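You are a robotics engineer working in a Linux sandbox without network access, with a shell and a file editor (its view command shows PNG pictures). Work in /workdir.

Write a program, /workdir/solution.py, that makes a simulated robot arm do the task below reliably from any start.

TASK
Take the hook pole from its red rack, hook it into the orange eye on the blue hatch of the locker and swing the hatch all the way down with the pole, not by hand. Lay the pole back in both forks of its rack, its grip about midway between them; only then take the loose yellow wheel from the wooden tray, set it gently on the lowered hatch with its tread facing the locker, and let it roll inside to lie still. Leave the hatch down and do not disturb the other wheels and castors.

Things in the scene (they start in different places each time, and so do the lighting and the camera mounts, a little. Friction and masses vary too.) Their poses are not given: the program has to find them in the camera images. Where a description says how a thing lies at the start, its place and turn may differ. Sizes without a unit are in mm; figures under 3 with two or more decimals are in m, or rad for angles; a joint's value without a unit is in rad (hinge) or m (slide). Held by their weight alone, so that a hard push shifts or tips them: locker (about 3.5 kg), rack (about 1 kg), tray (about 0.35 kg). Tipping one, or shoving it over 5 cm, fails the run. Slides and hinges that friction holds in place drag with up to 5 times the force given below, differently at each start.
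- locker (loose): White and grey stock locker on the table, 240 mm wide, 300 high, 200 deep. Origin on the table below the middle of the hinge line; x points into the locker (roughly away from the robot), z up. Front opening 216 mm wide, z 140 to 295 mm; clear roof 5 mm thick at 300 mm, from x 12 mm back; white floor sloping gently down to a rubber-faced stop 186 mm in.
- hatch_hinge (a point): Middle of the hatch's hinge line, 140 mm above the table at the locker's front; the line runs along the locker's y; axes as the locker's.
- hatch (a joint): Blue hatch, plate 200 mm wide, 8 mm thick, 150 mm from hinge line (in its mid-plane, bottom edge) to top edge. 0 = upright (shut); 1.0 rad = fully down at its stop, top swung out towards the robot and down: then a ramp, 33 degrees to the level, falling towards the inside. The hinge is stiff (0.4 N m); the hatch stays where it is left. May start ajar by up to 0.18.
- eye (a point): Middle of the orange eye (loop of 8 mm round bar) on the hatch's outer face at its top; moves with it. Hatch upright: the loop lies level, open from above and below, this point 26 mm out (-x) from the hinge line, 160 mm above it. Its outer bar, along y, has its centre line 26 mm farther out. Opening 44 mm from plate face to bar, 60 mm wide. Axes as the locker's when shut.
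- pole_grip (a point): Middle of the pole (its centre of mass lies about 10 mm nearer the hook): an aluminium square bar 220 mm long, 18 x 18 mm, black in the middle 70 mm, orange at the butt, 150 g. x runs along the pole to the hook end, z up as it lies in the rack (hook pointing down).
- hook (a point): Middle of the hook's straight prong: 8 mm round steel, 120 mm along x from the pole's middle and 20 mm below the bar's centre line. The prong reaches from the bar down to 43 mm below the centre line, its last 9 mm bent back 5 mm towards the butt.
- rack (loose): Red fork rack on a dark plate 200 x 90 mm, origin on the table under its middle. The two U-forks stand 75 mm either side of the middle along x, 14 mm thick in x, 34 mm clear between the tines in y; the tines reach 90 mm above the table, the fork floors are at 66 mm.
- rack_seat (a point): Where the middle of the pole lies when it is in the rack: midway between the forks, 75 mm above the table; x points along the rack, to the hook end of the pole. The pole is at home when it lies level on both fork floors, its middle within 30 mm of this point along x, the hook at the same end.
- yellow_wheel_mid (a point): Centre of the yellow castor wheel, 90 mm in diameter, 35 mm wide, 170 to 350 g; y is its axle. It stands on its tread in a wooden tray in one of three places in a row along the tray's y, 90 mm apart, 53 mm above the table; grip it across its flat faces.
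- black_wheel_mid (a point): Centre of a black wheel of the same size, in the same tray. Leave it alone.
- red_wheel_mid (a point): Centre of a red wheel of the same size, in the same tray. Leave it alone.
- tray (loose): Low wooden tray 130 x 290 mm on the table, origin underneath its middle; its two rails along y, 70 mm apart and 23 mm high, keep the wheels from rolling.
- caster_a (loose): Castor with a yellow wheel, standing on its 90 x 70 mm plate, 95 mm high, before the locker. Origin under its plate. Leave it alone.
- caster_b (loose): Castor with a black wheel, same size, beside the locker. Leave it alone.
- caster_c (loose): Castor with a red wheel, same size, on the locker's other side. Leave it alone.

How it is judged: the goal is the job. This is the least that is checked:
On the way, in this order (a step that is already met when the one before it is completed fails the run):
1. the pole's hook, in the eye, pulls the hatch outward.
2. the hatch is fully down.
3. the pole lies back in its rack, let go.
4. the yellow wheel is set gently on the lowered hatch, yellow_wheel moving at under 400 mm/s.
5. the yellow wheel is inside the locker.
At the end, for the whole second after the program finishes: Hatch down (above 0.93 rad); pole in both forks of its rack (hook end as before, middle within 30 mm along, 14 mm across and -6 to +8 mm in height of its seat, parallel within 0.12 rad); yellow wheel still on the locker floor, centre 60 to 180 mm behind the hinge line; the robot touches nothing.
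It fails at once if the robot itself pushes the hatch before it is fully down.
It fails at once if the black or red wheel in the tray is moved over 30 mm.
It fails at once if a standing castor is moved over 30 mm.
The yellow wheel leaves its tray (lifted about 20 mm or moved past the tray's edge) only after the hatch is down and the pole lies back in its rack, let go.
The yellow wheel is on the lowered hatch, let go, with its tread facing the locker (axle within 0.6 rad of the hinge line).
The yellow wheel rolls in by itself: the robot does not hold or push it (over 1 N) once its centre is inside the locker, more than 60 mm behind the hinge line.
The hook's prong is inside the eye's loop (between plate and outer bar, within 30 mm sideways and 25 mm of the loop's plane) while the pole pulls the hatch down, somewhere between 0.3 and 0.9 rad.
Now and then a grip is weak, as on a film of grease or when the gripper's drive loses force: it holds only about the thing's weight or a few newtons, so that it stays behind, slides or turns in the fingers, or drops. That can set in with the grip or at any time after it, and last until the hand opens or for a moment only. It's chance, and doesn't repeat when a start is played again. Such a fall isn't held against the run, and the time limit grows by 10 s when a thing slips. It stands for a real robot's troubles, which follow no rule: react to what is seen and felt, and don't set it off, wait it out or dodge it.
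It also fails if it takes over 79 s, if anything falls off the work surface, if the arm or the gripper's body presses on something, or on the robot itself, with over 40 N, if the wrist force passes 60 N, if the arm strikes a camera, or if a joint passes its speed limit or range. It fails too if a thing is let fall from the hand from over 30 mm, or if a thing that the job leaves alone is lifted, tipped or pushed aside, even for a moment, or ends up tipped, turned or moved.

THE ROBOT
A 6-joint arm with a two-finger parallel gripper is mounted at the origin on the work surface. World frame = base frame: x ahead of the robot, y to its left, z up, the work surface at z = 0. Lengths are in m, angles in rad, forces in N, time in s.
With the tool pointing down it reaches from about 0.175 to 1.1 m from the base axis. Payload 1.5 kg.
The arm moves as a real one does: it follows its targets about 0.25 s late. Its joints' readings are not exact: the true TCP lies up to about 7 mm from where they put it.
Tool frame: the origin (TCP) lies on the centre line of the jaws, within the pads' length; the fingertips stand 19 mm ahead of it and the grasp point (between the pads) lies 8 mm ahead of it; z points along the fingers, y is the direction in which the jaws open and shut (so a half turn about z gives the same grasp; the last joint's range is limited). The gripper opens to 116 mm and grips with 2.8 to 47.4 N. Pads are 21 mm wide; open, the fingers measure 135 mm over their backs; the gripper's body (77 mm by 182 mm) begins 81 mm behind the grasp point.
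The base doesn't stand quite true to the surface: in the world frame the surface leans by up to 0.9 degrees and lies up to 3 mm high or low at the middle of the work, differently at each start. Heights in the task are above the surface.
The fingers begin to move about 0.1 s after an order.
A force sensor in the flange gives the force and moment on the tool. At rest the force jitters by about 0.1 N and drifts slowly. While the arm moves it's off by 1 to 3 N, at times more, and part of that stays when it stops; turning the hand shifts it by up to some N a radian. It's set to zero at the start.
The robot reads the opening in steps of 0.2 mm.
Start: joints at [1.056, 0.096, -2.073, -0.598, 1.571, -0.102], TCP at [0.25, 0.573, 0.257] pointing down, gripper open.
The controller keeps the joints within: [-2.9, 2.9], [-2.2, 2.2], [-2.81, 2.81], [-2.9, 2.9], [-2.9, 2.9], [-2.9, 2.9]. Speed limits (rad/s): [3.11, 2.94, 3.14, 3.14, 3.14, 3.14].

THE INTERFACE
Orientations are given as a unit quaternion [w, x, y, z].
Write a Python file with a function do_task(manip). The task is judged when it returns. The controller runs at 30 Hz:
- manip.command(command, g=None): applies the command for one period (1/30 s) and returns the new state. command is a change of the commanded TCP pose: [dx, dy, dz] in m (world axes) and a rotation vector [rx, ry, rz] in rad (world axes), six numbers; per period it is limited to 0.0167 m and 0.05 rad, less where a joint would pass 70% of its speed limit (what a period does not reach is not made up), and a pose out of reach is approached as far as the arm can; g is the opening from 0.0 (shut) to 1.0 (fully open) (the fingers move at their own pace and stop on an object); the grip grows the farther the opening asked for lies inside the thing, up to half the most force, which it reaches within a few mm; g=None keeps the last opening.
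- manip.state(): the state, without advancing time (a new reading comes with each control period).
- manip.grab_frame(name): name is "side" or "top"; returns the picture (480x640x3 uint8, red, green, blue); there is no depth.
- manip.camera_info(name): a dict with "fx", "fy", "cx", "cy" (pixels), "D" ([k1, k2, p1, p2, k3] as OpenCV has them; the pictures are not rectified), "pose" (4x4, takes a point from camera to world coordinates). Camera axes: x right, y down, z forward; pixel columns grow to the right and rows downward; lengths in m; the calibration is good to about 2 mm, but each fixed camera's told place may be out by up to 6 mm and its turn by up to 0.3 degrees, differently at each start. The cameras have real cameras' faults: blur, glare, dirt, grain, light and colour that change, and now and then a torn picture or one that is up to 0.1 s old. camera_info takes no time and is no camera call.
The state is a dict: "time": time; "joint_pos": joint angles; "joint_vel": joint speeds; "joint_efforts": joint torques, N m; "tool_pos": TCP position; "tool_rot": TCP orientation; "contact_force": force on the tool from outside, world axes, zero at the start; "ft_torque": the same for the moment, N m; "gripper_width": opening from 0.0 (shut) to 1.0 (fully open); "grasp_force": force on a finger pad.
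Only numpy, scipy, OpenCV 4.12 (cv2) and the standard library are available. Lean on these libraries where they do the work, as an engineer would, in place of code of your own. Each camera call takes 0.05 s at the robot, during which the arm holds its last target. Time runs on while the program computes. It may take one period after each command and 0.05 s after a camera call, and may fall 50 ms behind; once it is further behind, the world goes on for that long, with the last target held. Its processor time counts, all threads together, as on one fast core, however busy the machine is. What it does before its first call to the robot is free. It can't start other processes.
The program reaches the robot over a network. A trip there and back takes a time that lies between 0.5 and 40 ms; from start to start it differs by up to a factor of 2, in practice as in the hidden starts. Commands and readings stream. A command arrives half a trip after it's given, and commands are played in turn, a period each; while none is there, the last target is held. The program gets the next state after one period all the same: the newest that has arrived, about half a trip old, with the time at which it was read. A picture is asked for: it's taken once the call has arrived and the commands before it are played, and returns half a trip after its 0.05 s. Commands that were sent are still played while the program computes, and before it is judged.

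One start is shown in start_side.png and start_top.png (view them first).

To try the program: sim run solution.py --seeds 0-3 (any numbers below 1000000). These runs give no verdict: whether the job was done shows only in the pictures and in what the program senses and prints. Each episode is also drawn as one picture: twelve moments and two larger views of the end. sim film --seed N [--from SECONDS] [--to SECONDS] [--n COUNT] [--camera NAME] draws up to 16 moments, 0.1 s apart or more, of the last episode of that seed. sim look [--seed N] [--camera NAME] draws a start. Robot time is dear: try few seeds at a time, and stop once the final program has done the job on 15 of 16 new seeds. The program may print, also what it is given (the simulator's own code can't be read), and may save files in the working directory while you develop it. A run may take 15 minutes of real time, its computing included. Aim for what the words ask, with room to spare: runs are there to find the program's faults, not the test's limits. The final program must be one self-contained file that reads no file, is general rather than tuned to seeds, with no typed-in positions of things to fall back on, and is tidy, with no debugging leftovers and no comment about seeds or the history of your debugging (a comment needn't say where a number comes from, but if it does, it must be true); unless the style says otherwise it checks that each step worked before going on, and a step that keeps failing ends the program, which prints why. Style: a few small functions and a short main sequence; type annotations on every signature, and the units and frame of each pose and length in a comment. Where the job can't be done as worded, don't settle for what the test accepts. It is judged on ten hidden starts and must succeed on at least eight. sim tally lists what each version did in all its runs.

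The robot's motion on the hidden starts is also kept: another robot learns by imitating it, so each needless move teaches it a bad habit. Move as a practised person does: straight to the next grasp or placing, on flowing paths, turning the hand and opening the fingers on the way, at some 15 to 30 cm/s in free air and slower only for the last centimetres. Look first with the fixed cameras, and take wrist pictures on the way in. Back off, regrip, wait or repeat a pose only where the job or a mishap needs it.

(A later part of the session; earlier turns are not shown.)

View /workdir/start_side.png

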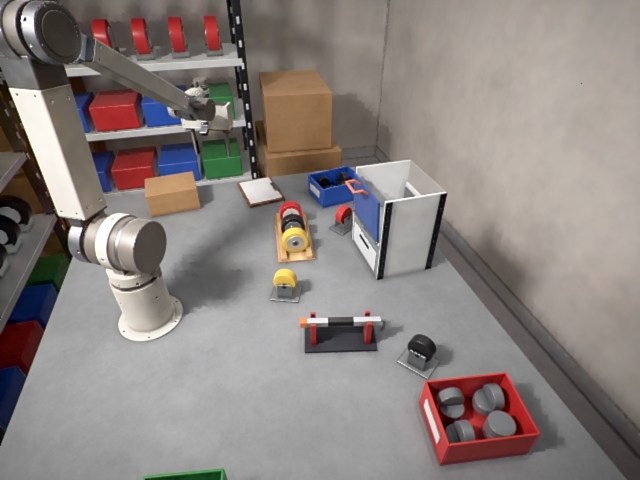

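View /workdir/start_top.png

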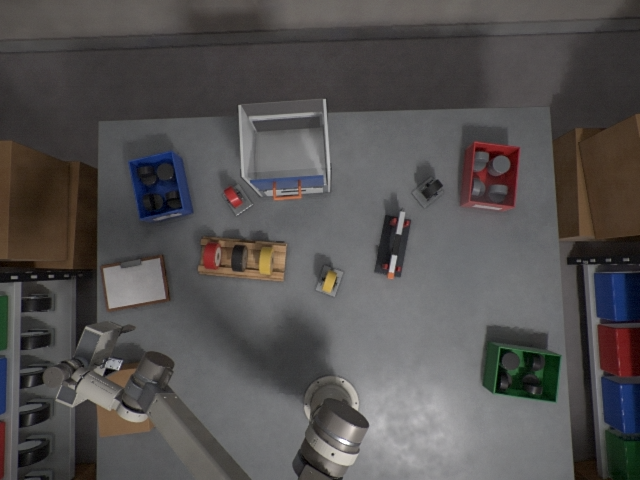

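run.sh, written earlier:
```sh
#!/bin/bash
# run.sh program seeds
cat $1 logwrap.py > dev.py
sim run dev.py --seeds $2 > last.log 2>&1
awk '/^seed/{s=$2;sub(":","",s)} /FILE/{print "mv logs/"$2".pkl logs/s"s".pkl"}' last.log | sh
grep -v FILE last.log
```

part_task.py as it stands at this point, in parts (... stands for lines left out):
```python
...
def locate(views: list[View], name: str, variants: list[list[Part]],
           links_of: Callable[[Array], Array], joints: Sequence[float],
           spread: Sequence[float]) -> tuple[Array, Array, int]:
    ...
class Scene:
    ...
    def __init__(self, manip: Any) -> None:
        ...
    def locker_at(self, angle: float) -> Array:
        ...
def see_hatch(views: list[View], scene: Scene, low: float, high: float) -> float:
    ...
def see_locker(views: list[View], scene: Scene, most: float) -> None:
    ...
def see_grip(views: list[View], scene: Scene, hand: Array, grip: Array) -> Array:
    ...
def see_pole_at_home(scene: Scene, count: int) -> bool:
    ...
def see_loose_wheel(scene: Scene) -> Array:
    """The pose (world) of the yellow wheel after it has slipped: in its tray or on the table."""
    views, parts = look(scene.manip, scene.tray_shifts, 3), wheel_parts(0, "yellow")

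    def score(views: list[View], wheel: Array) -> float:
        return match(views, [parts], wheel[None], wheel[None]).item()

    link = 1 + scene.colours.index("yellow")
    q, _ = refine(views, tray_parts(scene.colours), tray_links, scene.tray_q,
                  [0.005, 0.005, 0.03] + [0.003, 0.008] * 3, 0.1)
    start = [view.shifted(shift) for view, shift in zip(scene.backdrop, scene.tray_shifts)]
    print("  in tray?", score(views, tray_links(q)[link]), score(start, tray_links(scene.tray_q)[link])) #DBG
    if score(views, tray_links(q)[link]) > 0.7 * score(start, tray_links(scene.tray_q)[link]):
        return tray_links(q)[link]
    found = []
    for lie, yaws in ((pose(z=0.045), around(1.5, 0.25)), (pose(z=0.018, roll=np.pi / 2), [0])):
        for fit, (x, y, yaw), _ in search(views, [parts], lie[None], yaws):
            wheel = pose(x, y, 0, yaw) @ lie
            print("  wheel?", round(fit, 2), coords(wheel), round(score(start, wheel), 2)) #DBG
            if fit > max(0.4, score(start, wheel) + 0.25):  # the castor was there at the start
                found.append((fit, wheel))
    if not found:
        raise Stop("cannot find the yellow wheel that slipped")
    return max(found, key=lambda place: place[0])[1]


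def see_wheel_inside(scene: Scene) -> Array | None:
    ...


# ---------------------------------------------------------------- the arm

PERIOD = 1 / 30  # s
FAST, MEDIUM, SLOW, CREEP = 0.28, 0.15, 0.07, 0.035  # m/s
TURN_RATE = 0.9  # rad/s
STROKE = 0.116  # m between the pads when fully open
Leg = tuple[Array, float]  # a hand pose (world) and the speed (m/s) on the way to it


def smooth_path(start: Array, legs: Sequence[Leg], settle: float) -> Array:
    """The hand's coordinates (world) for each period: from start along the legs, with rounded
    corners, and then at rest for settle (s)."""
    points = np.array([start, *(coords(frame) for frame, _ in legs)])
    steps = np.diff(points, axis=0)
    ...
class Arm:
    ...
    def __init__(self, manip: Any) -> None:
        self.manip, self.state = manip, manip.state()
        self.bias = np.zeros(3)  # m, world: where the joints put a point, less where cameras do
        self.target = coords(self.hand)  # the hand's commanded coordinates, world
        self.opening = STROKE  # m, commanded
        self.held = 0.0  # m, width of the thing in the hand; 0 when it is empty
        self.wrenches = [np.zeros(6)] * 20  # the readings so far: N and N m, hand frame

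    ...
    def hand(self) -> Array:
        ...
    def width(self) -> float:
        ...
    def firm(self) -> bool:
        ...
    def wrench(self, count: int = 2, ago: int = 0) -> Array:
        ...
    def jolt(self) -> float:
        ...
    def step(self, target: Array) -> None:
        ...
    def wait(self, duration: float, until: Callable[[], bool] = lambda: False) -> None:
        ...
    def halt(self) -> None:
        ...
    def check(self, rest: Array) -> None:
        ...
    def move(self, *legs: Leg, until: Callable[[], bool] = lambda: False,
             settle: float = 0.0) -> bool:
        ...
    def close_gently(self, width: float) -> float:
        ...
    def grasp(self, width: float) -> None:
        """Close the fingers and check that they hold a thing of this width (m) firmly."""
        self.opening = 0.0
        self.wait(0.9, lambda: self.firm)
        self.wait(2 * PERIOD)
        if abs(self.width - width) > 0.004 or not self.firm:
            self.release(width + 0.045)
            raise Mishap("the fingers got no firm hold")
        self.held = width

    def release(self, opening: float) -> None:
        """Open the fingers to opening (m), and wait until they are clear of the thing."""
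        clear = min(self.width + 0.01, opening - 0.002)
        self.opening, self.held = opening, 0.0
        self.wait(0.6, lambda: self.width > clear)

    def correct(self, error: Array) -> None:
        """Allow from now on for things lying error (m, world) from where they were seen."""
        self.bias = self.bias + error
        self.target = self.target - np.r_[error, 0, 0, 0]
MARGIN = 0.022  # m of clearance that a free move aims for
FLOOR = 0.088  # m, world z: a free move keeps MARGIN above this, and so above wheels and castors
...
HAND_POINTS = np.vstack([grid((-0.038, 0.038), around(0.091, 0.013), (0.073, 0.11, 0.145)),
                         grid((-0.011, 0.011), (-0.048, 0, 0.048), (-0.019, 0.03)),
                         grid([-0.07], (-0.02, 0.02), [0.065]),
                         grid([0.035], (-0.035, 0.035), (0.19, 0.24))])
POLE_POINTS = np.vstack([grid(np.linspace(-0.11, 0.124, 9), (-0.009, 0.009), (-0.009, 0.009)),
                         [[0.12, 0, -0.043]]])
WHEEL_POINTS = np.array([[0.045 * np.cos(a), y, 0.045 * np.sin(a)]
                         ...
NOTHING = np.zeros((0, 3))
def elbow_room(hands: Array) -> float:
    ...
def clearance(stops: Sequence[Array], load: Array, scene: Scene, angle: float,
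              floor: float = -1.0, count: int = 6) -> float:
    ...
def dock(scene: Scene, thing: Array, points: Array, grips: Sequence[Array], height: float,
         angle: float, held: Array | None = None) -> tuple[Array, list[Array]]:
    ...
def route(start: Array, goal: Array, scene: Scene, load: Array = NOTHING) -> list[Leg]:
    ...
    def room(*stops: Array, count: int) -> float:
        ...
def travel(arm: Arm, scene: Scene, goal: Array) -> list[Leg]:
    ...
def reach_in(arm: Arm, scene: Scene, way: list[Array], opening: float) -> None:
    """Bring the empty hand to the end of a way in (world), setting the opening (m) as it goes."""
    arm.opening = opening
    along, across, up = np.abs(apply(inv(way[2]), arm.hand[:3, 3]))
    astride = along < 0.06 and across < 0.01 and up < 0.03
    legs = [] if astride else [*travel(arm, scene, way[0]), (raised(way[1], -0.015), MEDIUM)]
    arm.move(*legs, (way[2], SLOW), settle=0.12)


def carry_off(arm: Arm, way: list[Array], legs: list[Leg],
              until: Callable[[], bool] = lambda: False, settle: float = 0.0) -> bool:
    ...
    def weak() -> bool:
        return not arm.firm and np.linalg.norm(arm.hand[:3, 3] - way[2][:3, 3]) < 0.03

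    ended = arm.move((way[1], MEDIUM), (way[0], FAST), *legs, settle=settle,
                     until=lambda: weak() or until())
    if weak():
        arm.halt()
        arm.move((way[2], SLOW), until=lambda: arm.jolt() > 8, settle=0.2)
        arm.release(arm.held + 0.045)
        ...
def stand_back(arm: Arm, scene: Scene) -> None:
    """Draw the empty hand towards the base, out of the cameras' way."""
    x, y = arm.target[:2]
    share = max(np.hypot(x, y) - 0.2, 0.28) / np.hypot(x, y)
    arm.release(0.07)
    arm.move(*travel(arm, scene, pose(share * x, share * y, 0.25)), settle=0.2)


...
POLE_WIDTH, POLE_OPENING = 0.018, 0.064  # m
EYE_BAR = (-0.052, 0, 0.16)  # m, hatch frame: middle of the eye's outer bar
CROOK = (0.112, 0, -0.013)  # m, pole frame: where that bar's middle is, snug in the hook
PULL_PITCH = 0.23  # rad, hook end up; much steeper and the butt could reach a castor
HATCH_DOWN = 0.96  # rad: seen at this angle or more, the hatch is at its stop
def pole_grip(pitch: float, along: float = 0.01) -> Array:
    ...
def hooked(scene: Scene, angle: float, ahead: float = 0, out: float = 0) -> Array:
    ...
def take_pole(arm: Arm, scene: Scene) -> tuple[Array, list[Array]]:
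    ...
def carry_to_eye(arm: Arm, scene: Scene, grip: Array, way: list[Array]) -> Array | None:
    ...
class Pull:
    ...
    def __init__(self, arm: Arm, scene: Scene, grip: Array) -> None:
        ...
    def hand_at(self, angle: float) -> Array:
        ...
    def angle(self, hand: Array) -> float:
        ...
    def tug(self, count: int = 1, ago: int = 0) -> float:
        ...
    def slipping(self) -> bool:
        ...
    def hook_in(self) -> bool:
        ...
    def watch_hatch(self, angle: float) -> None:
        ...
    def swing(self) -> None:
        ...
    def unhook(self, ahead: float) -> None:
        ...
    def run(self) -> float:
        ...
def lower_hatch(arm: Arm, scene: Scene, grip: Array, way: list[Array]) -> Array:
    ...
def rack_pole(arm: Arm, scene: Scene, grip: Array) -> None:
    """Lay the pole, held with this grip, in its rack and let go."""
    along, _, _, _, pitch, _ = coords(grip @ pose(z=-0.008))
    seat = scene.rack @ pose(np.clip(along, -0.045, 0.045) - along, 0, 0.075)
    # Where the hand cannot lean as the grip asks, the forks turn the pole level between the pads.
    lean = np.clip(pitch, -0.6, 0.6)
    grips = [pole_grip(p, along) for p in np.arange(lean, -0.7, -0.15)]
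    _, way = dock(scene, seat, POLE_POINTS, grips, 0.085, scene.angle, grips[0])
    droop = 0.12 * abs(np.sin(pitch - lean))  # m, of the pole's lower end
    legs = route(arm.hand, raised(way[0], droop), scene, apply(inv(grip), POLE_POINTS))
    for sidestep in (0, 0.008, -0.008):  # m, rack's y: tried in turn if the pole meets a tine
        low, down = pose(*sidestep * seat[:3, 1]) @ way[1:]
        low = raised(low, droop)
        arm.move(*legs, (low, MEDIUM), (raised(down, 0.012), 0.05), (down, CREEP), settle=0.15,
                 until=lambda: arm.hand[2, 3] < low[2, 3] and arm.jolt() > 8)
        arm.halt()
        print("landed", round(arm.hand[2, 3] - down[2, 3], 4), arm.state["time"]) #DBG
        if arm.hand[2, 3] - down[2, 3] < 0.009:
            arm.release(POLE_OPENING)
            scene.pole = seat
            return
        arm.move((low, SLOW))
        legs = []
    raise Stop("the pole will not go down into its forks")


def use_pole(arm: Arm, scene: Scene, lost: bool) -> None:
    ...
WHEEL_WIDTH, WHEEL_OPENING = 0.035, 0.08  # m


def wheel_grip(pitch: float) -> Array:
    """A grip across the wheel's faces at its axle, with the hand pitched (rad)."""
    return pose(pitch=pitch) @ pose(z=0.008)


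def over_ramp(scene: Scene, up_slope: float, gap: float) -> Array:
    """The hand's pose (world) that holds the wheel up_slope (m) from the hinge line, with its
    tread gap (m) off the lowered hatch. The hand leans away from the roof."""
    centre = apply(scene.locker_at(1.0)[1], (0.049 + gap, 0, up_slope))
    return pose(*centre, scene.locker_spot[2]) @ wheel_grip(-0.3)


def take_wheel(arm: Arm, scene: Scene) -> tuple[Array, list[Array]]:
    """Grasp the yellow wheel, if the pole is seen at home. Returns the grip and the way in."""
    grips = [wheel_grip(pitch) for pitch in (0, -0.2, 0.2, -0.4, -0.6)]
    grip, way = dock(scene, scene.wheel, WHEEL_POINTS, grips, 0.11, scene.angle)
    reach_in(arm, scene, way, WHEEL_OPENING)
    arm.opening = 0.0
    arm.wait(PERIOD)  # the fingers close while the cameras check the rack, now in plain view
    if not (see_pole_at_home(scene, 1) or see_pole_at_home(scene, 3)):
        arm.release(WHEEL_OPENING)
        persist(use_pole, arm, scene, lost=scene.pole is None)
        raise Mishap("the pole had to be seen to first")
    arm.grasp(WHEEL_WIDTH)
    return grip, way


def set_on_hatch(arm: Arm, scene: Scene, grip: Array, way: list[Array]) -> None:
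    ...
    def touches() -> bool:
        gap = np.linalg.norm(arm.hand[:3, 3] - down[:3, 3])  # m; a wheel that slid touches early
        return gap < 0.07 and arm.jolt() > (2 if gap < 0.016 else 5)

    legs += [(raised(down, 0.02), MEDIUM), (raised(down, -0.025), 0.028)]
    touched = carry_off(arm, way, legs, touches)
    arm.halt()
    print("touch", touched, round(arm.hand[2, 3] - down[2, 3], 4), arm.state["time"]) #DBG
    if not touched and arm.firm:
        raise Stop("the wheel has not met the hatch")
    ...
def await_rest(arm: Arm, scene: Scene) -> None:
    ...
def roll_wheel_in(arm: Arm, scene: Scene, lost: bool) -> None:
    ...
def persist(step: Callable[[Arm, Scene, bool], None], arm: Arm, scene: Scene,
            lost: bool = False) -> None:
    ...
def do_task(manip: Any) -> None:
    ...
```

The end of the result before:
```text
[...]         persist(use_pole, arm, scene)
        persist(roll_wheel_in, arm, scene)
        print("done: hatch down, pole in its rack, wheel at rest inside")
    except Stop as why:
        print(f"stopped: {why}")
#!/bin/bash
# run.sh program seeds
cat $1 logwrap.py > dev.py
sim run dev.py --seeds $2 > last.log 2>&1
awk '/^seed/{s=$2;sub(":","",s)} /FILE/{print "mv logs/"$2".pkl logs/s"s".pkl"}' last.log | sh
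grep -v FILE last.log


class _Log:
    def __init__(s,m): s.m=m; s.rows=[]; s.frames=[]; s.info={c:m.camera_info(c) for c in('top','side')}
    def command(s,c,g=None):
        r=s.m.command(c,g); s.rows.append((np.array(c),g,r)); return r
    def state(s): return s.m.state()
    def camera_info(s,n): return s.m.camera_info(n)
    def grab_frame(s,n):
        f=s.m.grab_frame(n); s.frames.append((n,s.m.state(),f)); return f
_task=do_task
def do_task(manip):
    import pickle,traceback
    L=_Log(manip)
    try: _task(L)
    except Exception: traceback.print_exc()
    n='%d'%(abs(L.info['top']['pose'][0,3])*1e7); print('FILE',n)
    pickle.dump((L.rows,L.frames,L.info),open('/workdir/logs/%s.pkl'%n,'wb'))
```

```bash
cd /workdir && cat > inject.py <<'EOF'


class _Fault:
    """dev only: weak grip. MODE=(which grasp (1 pole,2 wheel), delay s after firm, pad force wanted, fake force reading)"""
    def __init__(s,m): s.m=m; s.n=0; s.t0=None; s.on=False; s.done=False; s.firm=False; s.g=None; s.w=None
    def fix(s,r):
        if s.on and MODE[3]: r=dict(r); r['grasp_force']=23.0 if r['gripper_width']>s.w-0.02 else 0.
        return r
    def command(s,c,g=None):
        r=s.m.state()
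        if not s.firm and r['grasp_force']>15 and g==0:
            s.firm=True; s.n+=1
            if s.n==MODE[0] and not s.done: s.t0=r['time']
        if g>0.3: 
            s.firm=False
            if s.on: s.on=False; s.done=True; s.t0=None; print('  [fault off]',r['time'])
        if s.t0 is not None and not s.on and not s.done and r['time']>=s.t0+MODE[1]:
            s.on=True; s.w=r['gripper_width']; s.g=s.w; print('  [fault on]',r['time'])
        if s.on:
            s.g+=np.clip(r['grasp_force']-MODE[2],-3,3)*0.00004/0.116*0.6
            if r['grasp_force']<0.05 and MODE[2]>0: s.g-=0.0003/0.116
            s.g=max(s.g,0); g=s.g
        return s.fix(s.m.command(c,g))
    def state(s): return s.fix(s.m.state())
    def camera_info(s,n): return s.m.camera_info(n)
    def grab_frame(s,n): return s.m.grab_frame(n)
_task0=do_task
def do_task(manip): _task0(_Fault(manip))
EOF
cat > inj.sh <<'EOF'
#!/bin/bash
cat part_vision.py part_task.py > p2.py
(cat p2.py; echo "MODE=$1"; cat inject.py) > p3.py
./run.sh p3.py $2
EOF
chmod +x inj.sh; ./inj.sh "(2,0.15,0.6,True)" 22 | cut -c1-260
```

```text
seed 22: ran (28.63 s, 1.72 s of it while the program computed)
  peaks (forces smoothed over 0.04 s; joint_speed as a share of its limit): {'wrist_N': 5.16, 'joint_speed': 0.24}
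  printed:
    [ 0.439 -0.332  0.075 -0.233] [ 0.718 -0.055  0.034] 0.086 [0.443 0.416 0.053 0.082]
      close [24. 24. 24. 23. 22. 20. 18. 16. 14. 12. 11. 10.  9.  8.  7.  6.  5.  4.  3.  2.  1.] [-0.   -0.02 -0.01  0.   -0.    0.01  0.    0.    0.    0.   -0.01  0.01  0.01 -0.   -0.01  0.    0.   -0.    0.01  0.02  0.01]
    offset 0.0
    see_grip [ 0.004  0.     0.     0.    -0.085  0.   ] 0.55
    ahead True 0.0011 10.5083
    pulled True 1.076 0.48 -0.0021 13.15
    locker [ 0.716 -0.055  0.037  0.988]
    see_grip [ 0.004  0.    -0.002  0.     0.065  0.   ] 0.73
    route 1 0.01 0.01
    landed 0.0026 17.6667
    in_rack 0.62 [0.005 0.    0.   ] [-0.    -0.     0.003  0.005 -0.    -0.002]
      [fault on] 23.0917
    roll_wheel_in: it slipped out of the fingers
      [fault off] 24.8917
      in tray? -0.056639283895492554 0.4813961386680603
      wheel? 0.54 [ 0.452 -0.021  0.045  1.     0.     0.   ] 0.55
      wheel? 0.34 [0.685 0.354 0.045 1.1   0.    0.   ] 0.35
      wheel? 0.32 [ 0.452  0.38   0.045 -0.05   0.     0.   ] -0.03
      wheel? 0.16 [0.719 0.473 0.018 0.15  0.    1.571] 0.14
      wheel? 0.14 [ 0.644  0.145  0.018 -0.15   0.     1.571] -0.0
      wheel? 0.1 [0.445 0.059 0.018 0.15  0.    1.571] 0.11
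    stopped: cannot find the yellow wheel that slipped
seed 22 drawn, picture: /workdir/pics/film_44_22.png
1 run
```

View /workdir/pics/film_44_22.png

```bash
cd /workdir && cat ov2.py; python3 -c "
import pickle,cv2,numpy as np
rows,fr,info=pickle.load(open('logs/s22.pkl','rb'))
for c,g,r in rows:
    if 22.8<r['time']<25: print(round(r['time'],2),r['tool_pos'].round(3),round(r['gripper_width']*116,1),round(r['grasp_force'],1))
a=[f for n,s,f in fr if n=='top'][-1];b=[f for n,s,f in fr if n=='side'][-1]
cv2.imwrite('a.png',cv2.resize(np.hstack([a,b])[...,::-1],None,fx=1.4,fy=1.4))"
```

View /workdir/a.png

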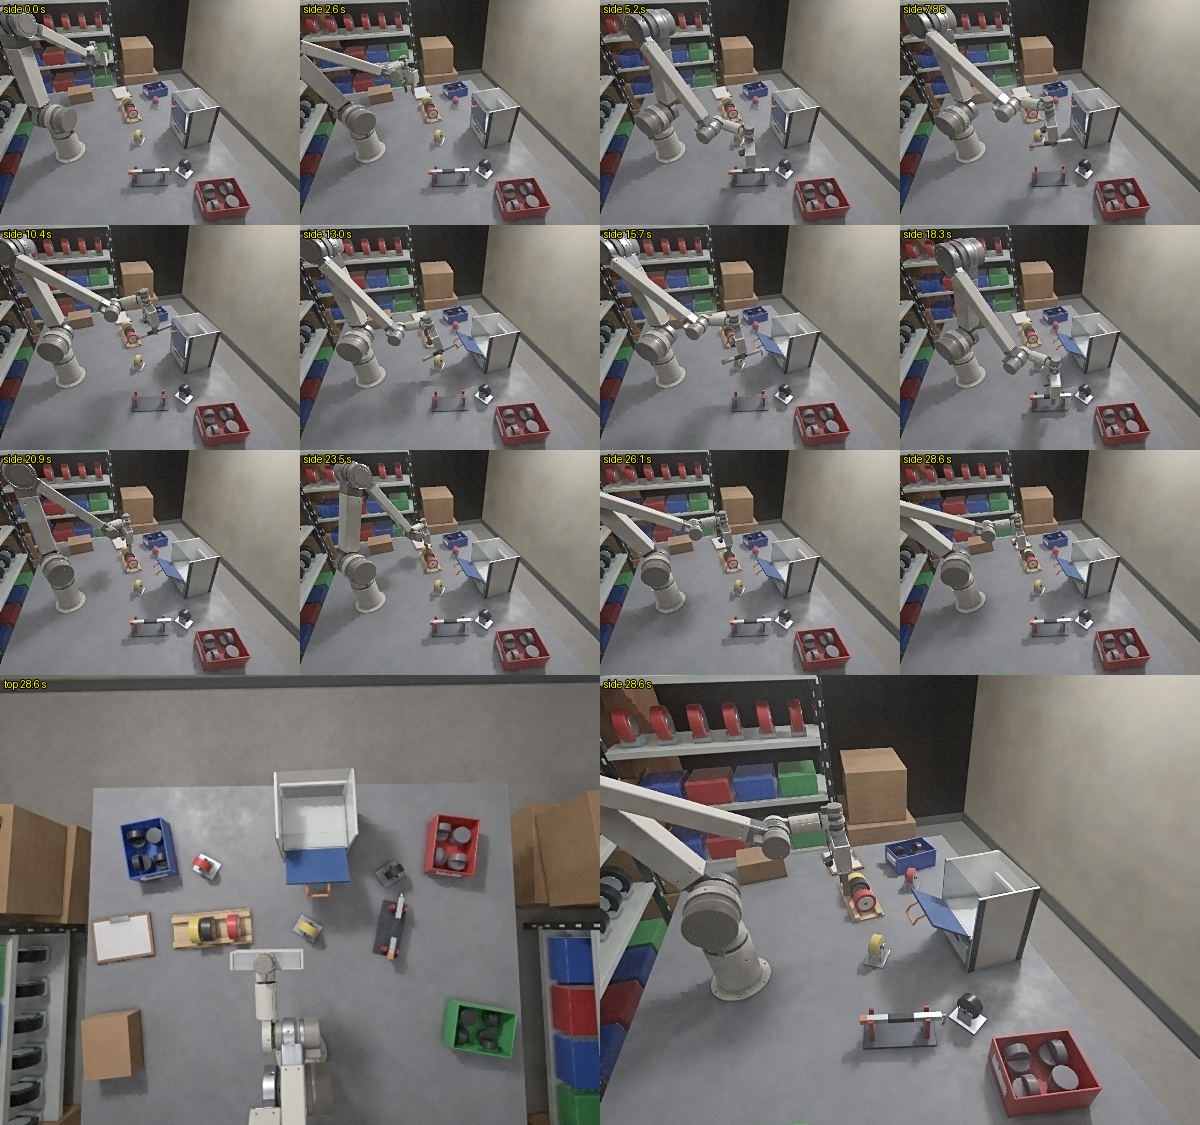

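```text
import pickle,sys,numpy as np,cv2,importlib,time
np.set_printoptions(precision=3,suppress=True,linewidth=200)
import os
S=importlib.import_module(os.environ.get('MOD','p2'))
cv2.setNumThreads(1)
class Fake:
    def __init__(s,info,frames): s.info=info; s.f={c:list(frames[c]) for c in frames}
    def camera_info(s,c): return s.info[c]
    def grab_frame(s,c): return s.f[c].pop(0) if len(s.f[c])>1 else s.f[c][0]
def start(i):
    if os.path.exists(f'data/s{i}.pkl'):
        d=pickle.load(open(f'data/s{i}.pkl','rb')); return Fake({c:d[c+'_info'] for c in('top','side')},{c:d[c] for c in('top','side')})
    _,fr,info=pickle.load(open(f'logs/s{i}.pkl','rb')); return Fake(info,{c:[f[2] for f in fr if f[0]==c][:3] for c in info})
def hand(st):
    M=np.eye(4); M[:3,:3]=S.Rotation.from_quat(st['tool_rot'],scalar_first=True).as_matrix()@np.diag([1,-1,-1]); M[:3,3]=st['tool_pos']; return M
def pairs(i,d='logs'):
    _,fr,info=pickle.load(open(f'{d}/s{i}.pkl','rb')); fr=fr[6:]
    return [(hand(b[1]),(lambda a=a,b=b:Fake(info,{'top':[a[2]],'side':[b[2]]})),b[1]) for a,b in zip(fr,fr[1:]) if a[0]=='top' and b[0]=='side']
def overlay(view,parts,links,Z=4,n=120,shift=np.zeros(3)):
    import copy
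    links=S.pose(*shift)@np.array(links)
    uv=view.project(np.vstack([S.apply(links[p.link],p.corners) for p in parts]))
    lo=np.round((uv.min(0)+uv.max(0))/2-n/2)
    A=np.array([[Z,0,-lo[0]*Z],[0,Z,-lo[1]*Z],[0,0,1.]])
    rgb=view.image@np.linalg.inv(S.opponent(np.eye(3)))
    im=cv2.warpAffine(np.clip(rgb*1.15,0,255).astype(np.uint8),A[:2],(n*Z,n*Z),flags=cv2.INTER_CUBIC)
    v=copy.copy(view); v.projection=A@view.projection
    rays,_,g=S.render(v,parts,links)
    e=((g!=np.roll(g,1,0))|(g!=np.roll(g,1,1))).ravel()
    p=np.round(v.project(v.centre+rays[e])).astype(int); p=p[((p>=0)&(p<n*Z)).all(1)]
    im[p[:,1],p[:,0]]=(0,255,0); return im[:,:,::-1]
22.82 [0.443 0.417 0.062] 44.3 0.0
22.86 [0.443 0.416 0.062] 39.9 0.4
22.89 [0.443 0.416 0.062] 35.5 0.5
22.93 [0.443 0.416 0.062] 35.0 23.6
22.96 [0.443 0.416 0.062] 35.0 23.6
22.99 [0.443 0.416 0.062] 35.0 23.6
23.02 [0.443 0.416 0.062] 35.0 23.6
23.06 [0.443 0.416 0.062] 35.0 23.6
23.09 [0.443 0.416 0.062] 35.0 23.6
23.12 [0.443 0.416 0.062] 35.0 23.6
23.16 [0.443 0.416 0.062] 35.0 23.6
23.19 [0.443 0.416 0.062] 35.0 23.6
23.23 [0.443 0.416 0.062] 35.0 23.6
23.26 [0.443 0.416 0.062] 35.0 23.6
23.29 [0.443 0.416 0.062] 35.0 23.6
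23.32 [0.443 0.416 0.063] 35.0 23.6
23.36 [0.442 0.415 0.063] 35.0 23.6
23.39 [0.441 0.415 0.065] 35.0 23.6
23.43 [0.441 0.415 0.068] 35.1 0.8
23.46 [0.441 0.415 0.071] 35.3 0.0
23.49 [0.441 0.415 0.076] 35.5 0.0
23.52 [0.441 0.415 0.081] 35.5 0.0
23.56 [0.441 0.415 0.086] 35.7 0.0
23.59 [0.441 0.415 0.092] 35.5 0.1
23.62 [0.44  0.414 0.097] 35.3 0.1
23.66 [0.44  0.414 0.103] 35.1 0.2
23.69 [0.439 0.413 0.11 ] 34.8 2.9
23.73 [0.438 0.413 0.116] 34.6 4.6
23.76 [0.438 0.413 0.123] 34.6 5.4
23.79 [0.438 0.412 0.13 ] 34.6 5.8
23.82 [0.439 0.412 0.138] 34.6 5.6
23.86 [0.44  0.41  0.145] 34.6 5.2
23.89 [0.441 0.407 0.152] 34.6 4.6
23.93 [0.444 0.404 0.158] 34.8 3.9
23.96 [0.447 0.4   0.165] 34.8 3.2
23.99 [0.451 0.396 0.171] 34.8 2.5
24.02 [0.455 0.39  0.176] 34.8 1.8
24.06 [0.458 0.384 0.181] 35.0 0.9
24.09 [0.461 0.377 0.185] 35.0 0.0
24.12 [0.464 0.37  0.189] 35.0 0.0
24.16 [0.468 0.363 0.192] 35.0 0.0
24.19 [0.471 0.355 0.195] 35.1 0.0
24.23 [0.474 0.347 0.198] 35.0 0.0
24.26 [0.477 0.339 0.201] 34.8 0.0
24.29 [0.481 0.331 0.204] 34.4 0.0
24.32 [0.484 0.323 0.207] 34.2 0.0
24.36 [0.488 0.315 0.21 ] 33.8 0.0
24.39 [0.491 0.307 0.213] 33.6 0.0
24.43 [0.495 0.299 0.216] 33.2 0.0
24.46 [0.498 0.291 0.218] 32.9 0.0
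24.49 [0.502 0.283 0.221] 32.7 0.0
24.52 [0.505 0.275 0.224] 32.3 0.0
24.56 [0.508 0.267 0.227] 31.9 0.0
24.59 [0.512 0.258 0.229] 31.7 0.0
24.62 [0.515 0.25  0.232] 31.3 0.0
24.66 [0.519 0.242 0.235] 31.2 0.0
24.69 [0.522 0.234 0.238] 30.8 0.0
24.73 [0.526 0.225 0.24 ] 30.4 0.0
24.76 [0.529 0.217 0.243] 30.2 0.0
24.79 [0.532 0.209 0.246] 29.8 0.0
24.82 [0.536 0.201 0.248] 29.4 0.0
24.86 [0.539 0.192 0.251] 29.3 0.0
24.89 [0.542 0.184 0.253] 28.9 0.0
24.93 [0.545 0.176 0.255] 28.5 0.0
24.96 [0.548 0.168 0.258] 28.3 0.0
24.99 [0.551 0.16  0.259] 27.9 0.0
```

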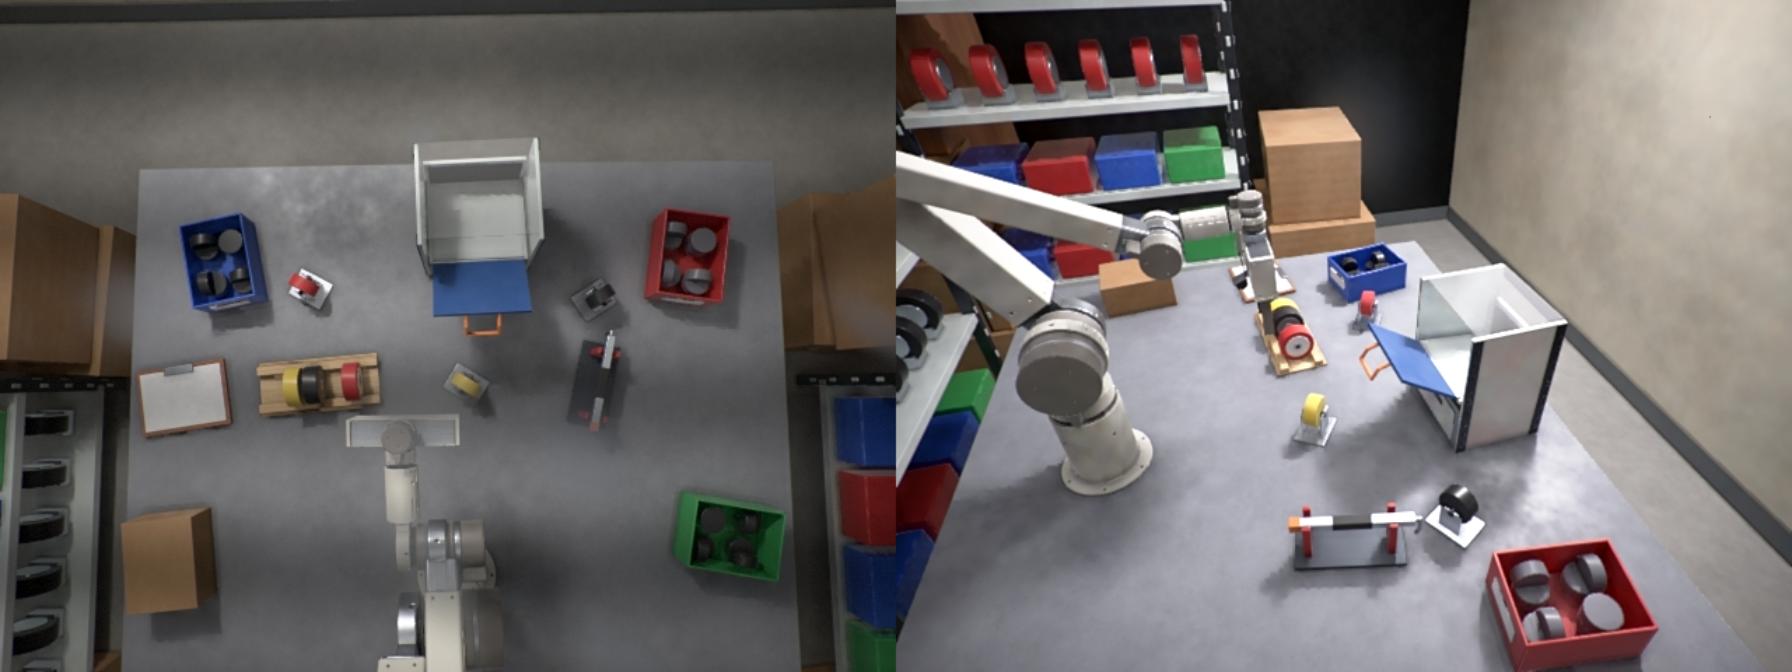

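```bash
cd /workdir && python3 - <<'EOF'
s=open('part_task.py').read()
def rep(a,b,n=1):
    global s
    assert s.count(a)==n,(a,s.count(a)); s=s.replace(a,b)
rep('''    link = 1 + scene.colours.index("yellow")
    q, _ = refine(views, tray_parts(scene.colours), tray_links, scene.tray_q,
                  [0.005, 0.005, 0.03] + [0.003, 0.008] * 3, 0.1)
''','''    link = 1 + scene.colours.index("yellow")
    home, guess = tray_links(scene.tray_q)[link], scene.tray_q.copy()
    slides = grid([0], around(0.1, 0.004), [0], [0], [0], [0])  # m, along the tray's rails
    scores = match(views, [parts], home[None], home @ poses(slides))
    guess[2 + 2 * link] += slides[scores.argmax(), 1]
    q, _ = refine(views, tray_parts(scene.colours), tray_links, guess,
                  [0.005, 0.005, 0.03] + [0.003, 0.008] * 3, 0.1)
''')
rep('''score(start, tray_links(scene.tray_q)[link])) #DBG''','''score(start, home), q) #DBG''')
rep('''> 0.7 * score(start, tray_links(scene.tray_q)[link]):''','''> 0.55 * score(start, home):''')
rep('''        self.opening = STROKE  # m, commanded
''','''        self.opening = STROKE  # m, commanded
        self.span = STROKE  # m, the opening with which the fingers come to a thing and leave it
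''')
rep("self.release(width + 0.045)","self.release()")
rep('''    def release(self, opening: float) -> None:
        """Open the fingers to opening (m), and wait until they are clear of the thing."""
        clear = min(self.width + 0.01, opening - 0.002)
        self.opening, self.held = opening, 0.0
''','''    def release(self) -> None:
        """Open the fingers, and wait until they are clear of the thing."""
        clear = min(self.width + 0.01, self.span - 0.002)
        self.opening, self.held = self.span, 0.0
''')
rep("    arm.opening = opening\n","    arm.opening = arm.span = opening\n")
rep("arm.release(arm.held + 0.045)","arm.release()")
rep("arm.release(0.07)","arm.release()")
rep("arm.release(POLE_OPENING)","arm.release()")
rep("arm.release(WHEEL_OPENING)","arm.release()",2)
rep('''def over_ramp(''','''def wheel_opening(scene: Scene) -> float:
    """The opening (m) that puts a finger midway between the yellow wheel and its neighbour."""
    others = tray_links(scene.tray_q)[1:][np.array(scene.colours) != "yellow"]
    spacing = np.linalg.norm(others[:, :3, 3] - scene.wheel[:3, 3], axis=1).min()
    if spacing - FINGER < WHEEL_WIDTH + 0.016:
        raise Stop("the wheel lies too close to another for a finger to fit between them")
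    return min(spacing - FINGER, WHEEL_OPENING)


def over_ramp(''')
rep("reach_in(arm, scene, way, WHEEL_OPENING)","reach_in(arm, scene, way, wheel_opening(scene))")
rep('''STROKE = 0.116  # m between the pads when fully open
''','''STROKE = 0.116  # m between the pads when fully open
FINGER = 0.0095  # m, thickness of a finger
''')
open('part_task.py','w').write(s)
EOF
cat part_vision.py part_task.py > p2.py
cat > t15.py <<'EOF'
from ov2 import *
for n in ('22','slip'):
    _,fr,info=pickle.load(open(f'logs/s{n}.pkl','rb'))
    sc=S.Scene(Fake(info,{c:[f[2] for f in fr if f[0]==c][:3] for c in info}))
    sc.manip=Fake(info,{c:[f[2] for f in fr if f[0]==c][-3:] for c in info})
    print(S.coords(sc.wheel)); sc.wheel=S.see_loose_wheel(sc); print(S.coords(sc.wheel))
    try: print(S.wheel_opening(sc))
    except S.Stop as e: print(e)
EOF
python3 t15.py
# fault: grip that stays loose, then snaps shut once the thing is left behind
python3 - <<'EOF'
s=open('/workdir/inject.py').read()
s=s.replace("            s.g=max(s.g,0); g=s.g\n","            s.g=max(s.g,0); g=s.g\n            if MODE[2]==0: g=s.w+0.004 if r['tool_pos'][2]<s.z+(0.03 if MODE[0]==1 else 0.065) else 0\n").replace("s.on=True; s.w","s.on=True; s.z=r['tool_pos'][2]; s.w")
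open('/workdir/inject.py','w').write(s)
EOF
./inj.sh "(2,0.1,0,True)" 23 | cut -c1-200 | grep -v close; ./inj.sh "(1,0.1,0,True)" 24 | cut -c1-200 | grep -v close
```

```text
[0.443 0.416 0.053 0.082 0.    0.   ]
  in tray? 0.3303598463535309 0.4813961386680603 [ 0.449  0.326  0.081  0.     0.001 -0.004  0.003  0.004 -0.041]
[0.449 0.375 0.053 0.081 0.    0.   ]
the wheel lies too close to another for a finger to fit between them
[ 0.496  0.464  0.053 -0.079  0.     0.   ]
  in tray? 0.37036728858947754 0.44970184564590454 [ 0.487  0.375 -0.078  0.004 -0.002  0.001 -0.001  0.    -0.001]
[ 0.494  0.464  0.053 -0.078  0.     0.   ]
0.08
seed 23: ran (35.45 s, 1.18 s of it while the program computed)
  peaks (forces smoothed over 0.04 s; joint_speed as a share of its limit): {'wrist_N': 9.06, 'joint_speed': 0.37}
  printed:
    [ 0.41  -0.37   0.075  0.108] [ 0.701 -0.003 -0.098] 0.135 [ 0.415  0.236  0.053 -0.037]
    offset 0.0039
    see_grip [ 0.002  0.    -0.006  0.     0.005  0.   ] 0.59
    ahead True 0.0026 10.6667
    pulled True 1.054 1.76 0.0022 13.1
    locker [ 0.7   -0.003 -0.098  1.021]
    see_grip [ 0.004  0.    -0.002  0.     0.03   0.   ] 0.69
    landed 0.003 18.025
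    in_rack 0.66 [ 0.005 -0.003  0.   ] [ 0.     0.     0.001  0.006 -0.002  0.004]
      [fault on] 22.8667
    roll_wheel_in: it slipped out of the fingers
      [fault off] 23.8333
      in tray? 0.6187487244606018 0.6239355802536011 [ 0.418  0.327 -0.036  0.001  0.002 -0.002  0.    -0.    -0.001]
    in_rack 0.66 [ 0.005 -0.003  0.   ] [ 0.     0.     0.001  0.007 -0.002  0.005]
    touch True -0.0004 32.1333
    inside 81 [0.144 0.003]
    inside 74 [0.143 0.003]
    inside 81 [0.144 0.003]
    inside 79 [0.144 0.003]
    done: hatch down, pole in its rack, wheel at rest inside
seed 23 drawn, picture: /workdir/pics/film_45_23.png
1 run
seed 24: ran (35.83 s, 1.21 s of it while the program computed)
  peaks (forces smoothed over 0.04 s; joint_speed as a share of its limit): {'wrist_N': 7.54, 'joint_speed': 0.42}
  printed:
    [0.407 0.267 0.075 0.121] [ 0.655 -0.071  0.004] 0.122 [ 0.484 -0.227  0.053  0.142]
    offset -0.0023
      [fault on] 4.4833
    use_pole: it slipped out of the fingers
      [fault off] 5.3167
    in_rack 0.63 [0.005 0.006 0.   ] [-0.     0.     0.001  0.004  0.006 -0.002]
    offset -0.0051
    use_pole: the grip went weak
    offset 0.0015
    see_grip [-0.002  0.     0.     0.     0.     0.   ] 0.45
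    ahead True 0.0015 16.7083
    pulled False 1.085 0.39 -0.0001 19.325
    locker [ 0.654 -0.072  0.002  1.006]
    see_grip [-0.002  0.     0.     0.     0.1    0.   ] 0.58
    route 1 0.009 0.008
    landed 0.002 24.0667
    dock 0.024 -0.2 [0.   0.   0.11]
    in_rack 0.64 [0.    0.003 0.   ] [-0.001  0.004  0.015 -0.001 -0.001  0.001]
    touch True 0.0019 31.9583
    inside 82 [ 0.139 -0.002]
    inside 14 [0.131 0.003]
    inside 85 [ 0.139 -0.002]
    inside 85 [ 0.139 -0.002]
    inside 85 [ 0.139 -0.002]
    inside 60 [ 0.138 -0.002]
    done: hatch down, pole in its rack, wheel at rest inside
seed 24 drawn, picture: /workdir/pics/film_46_24.png
1 run
```

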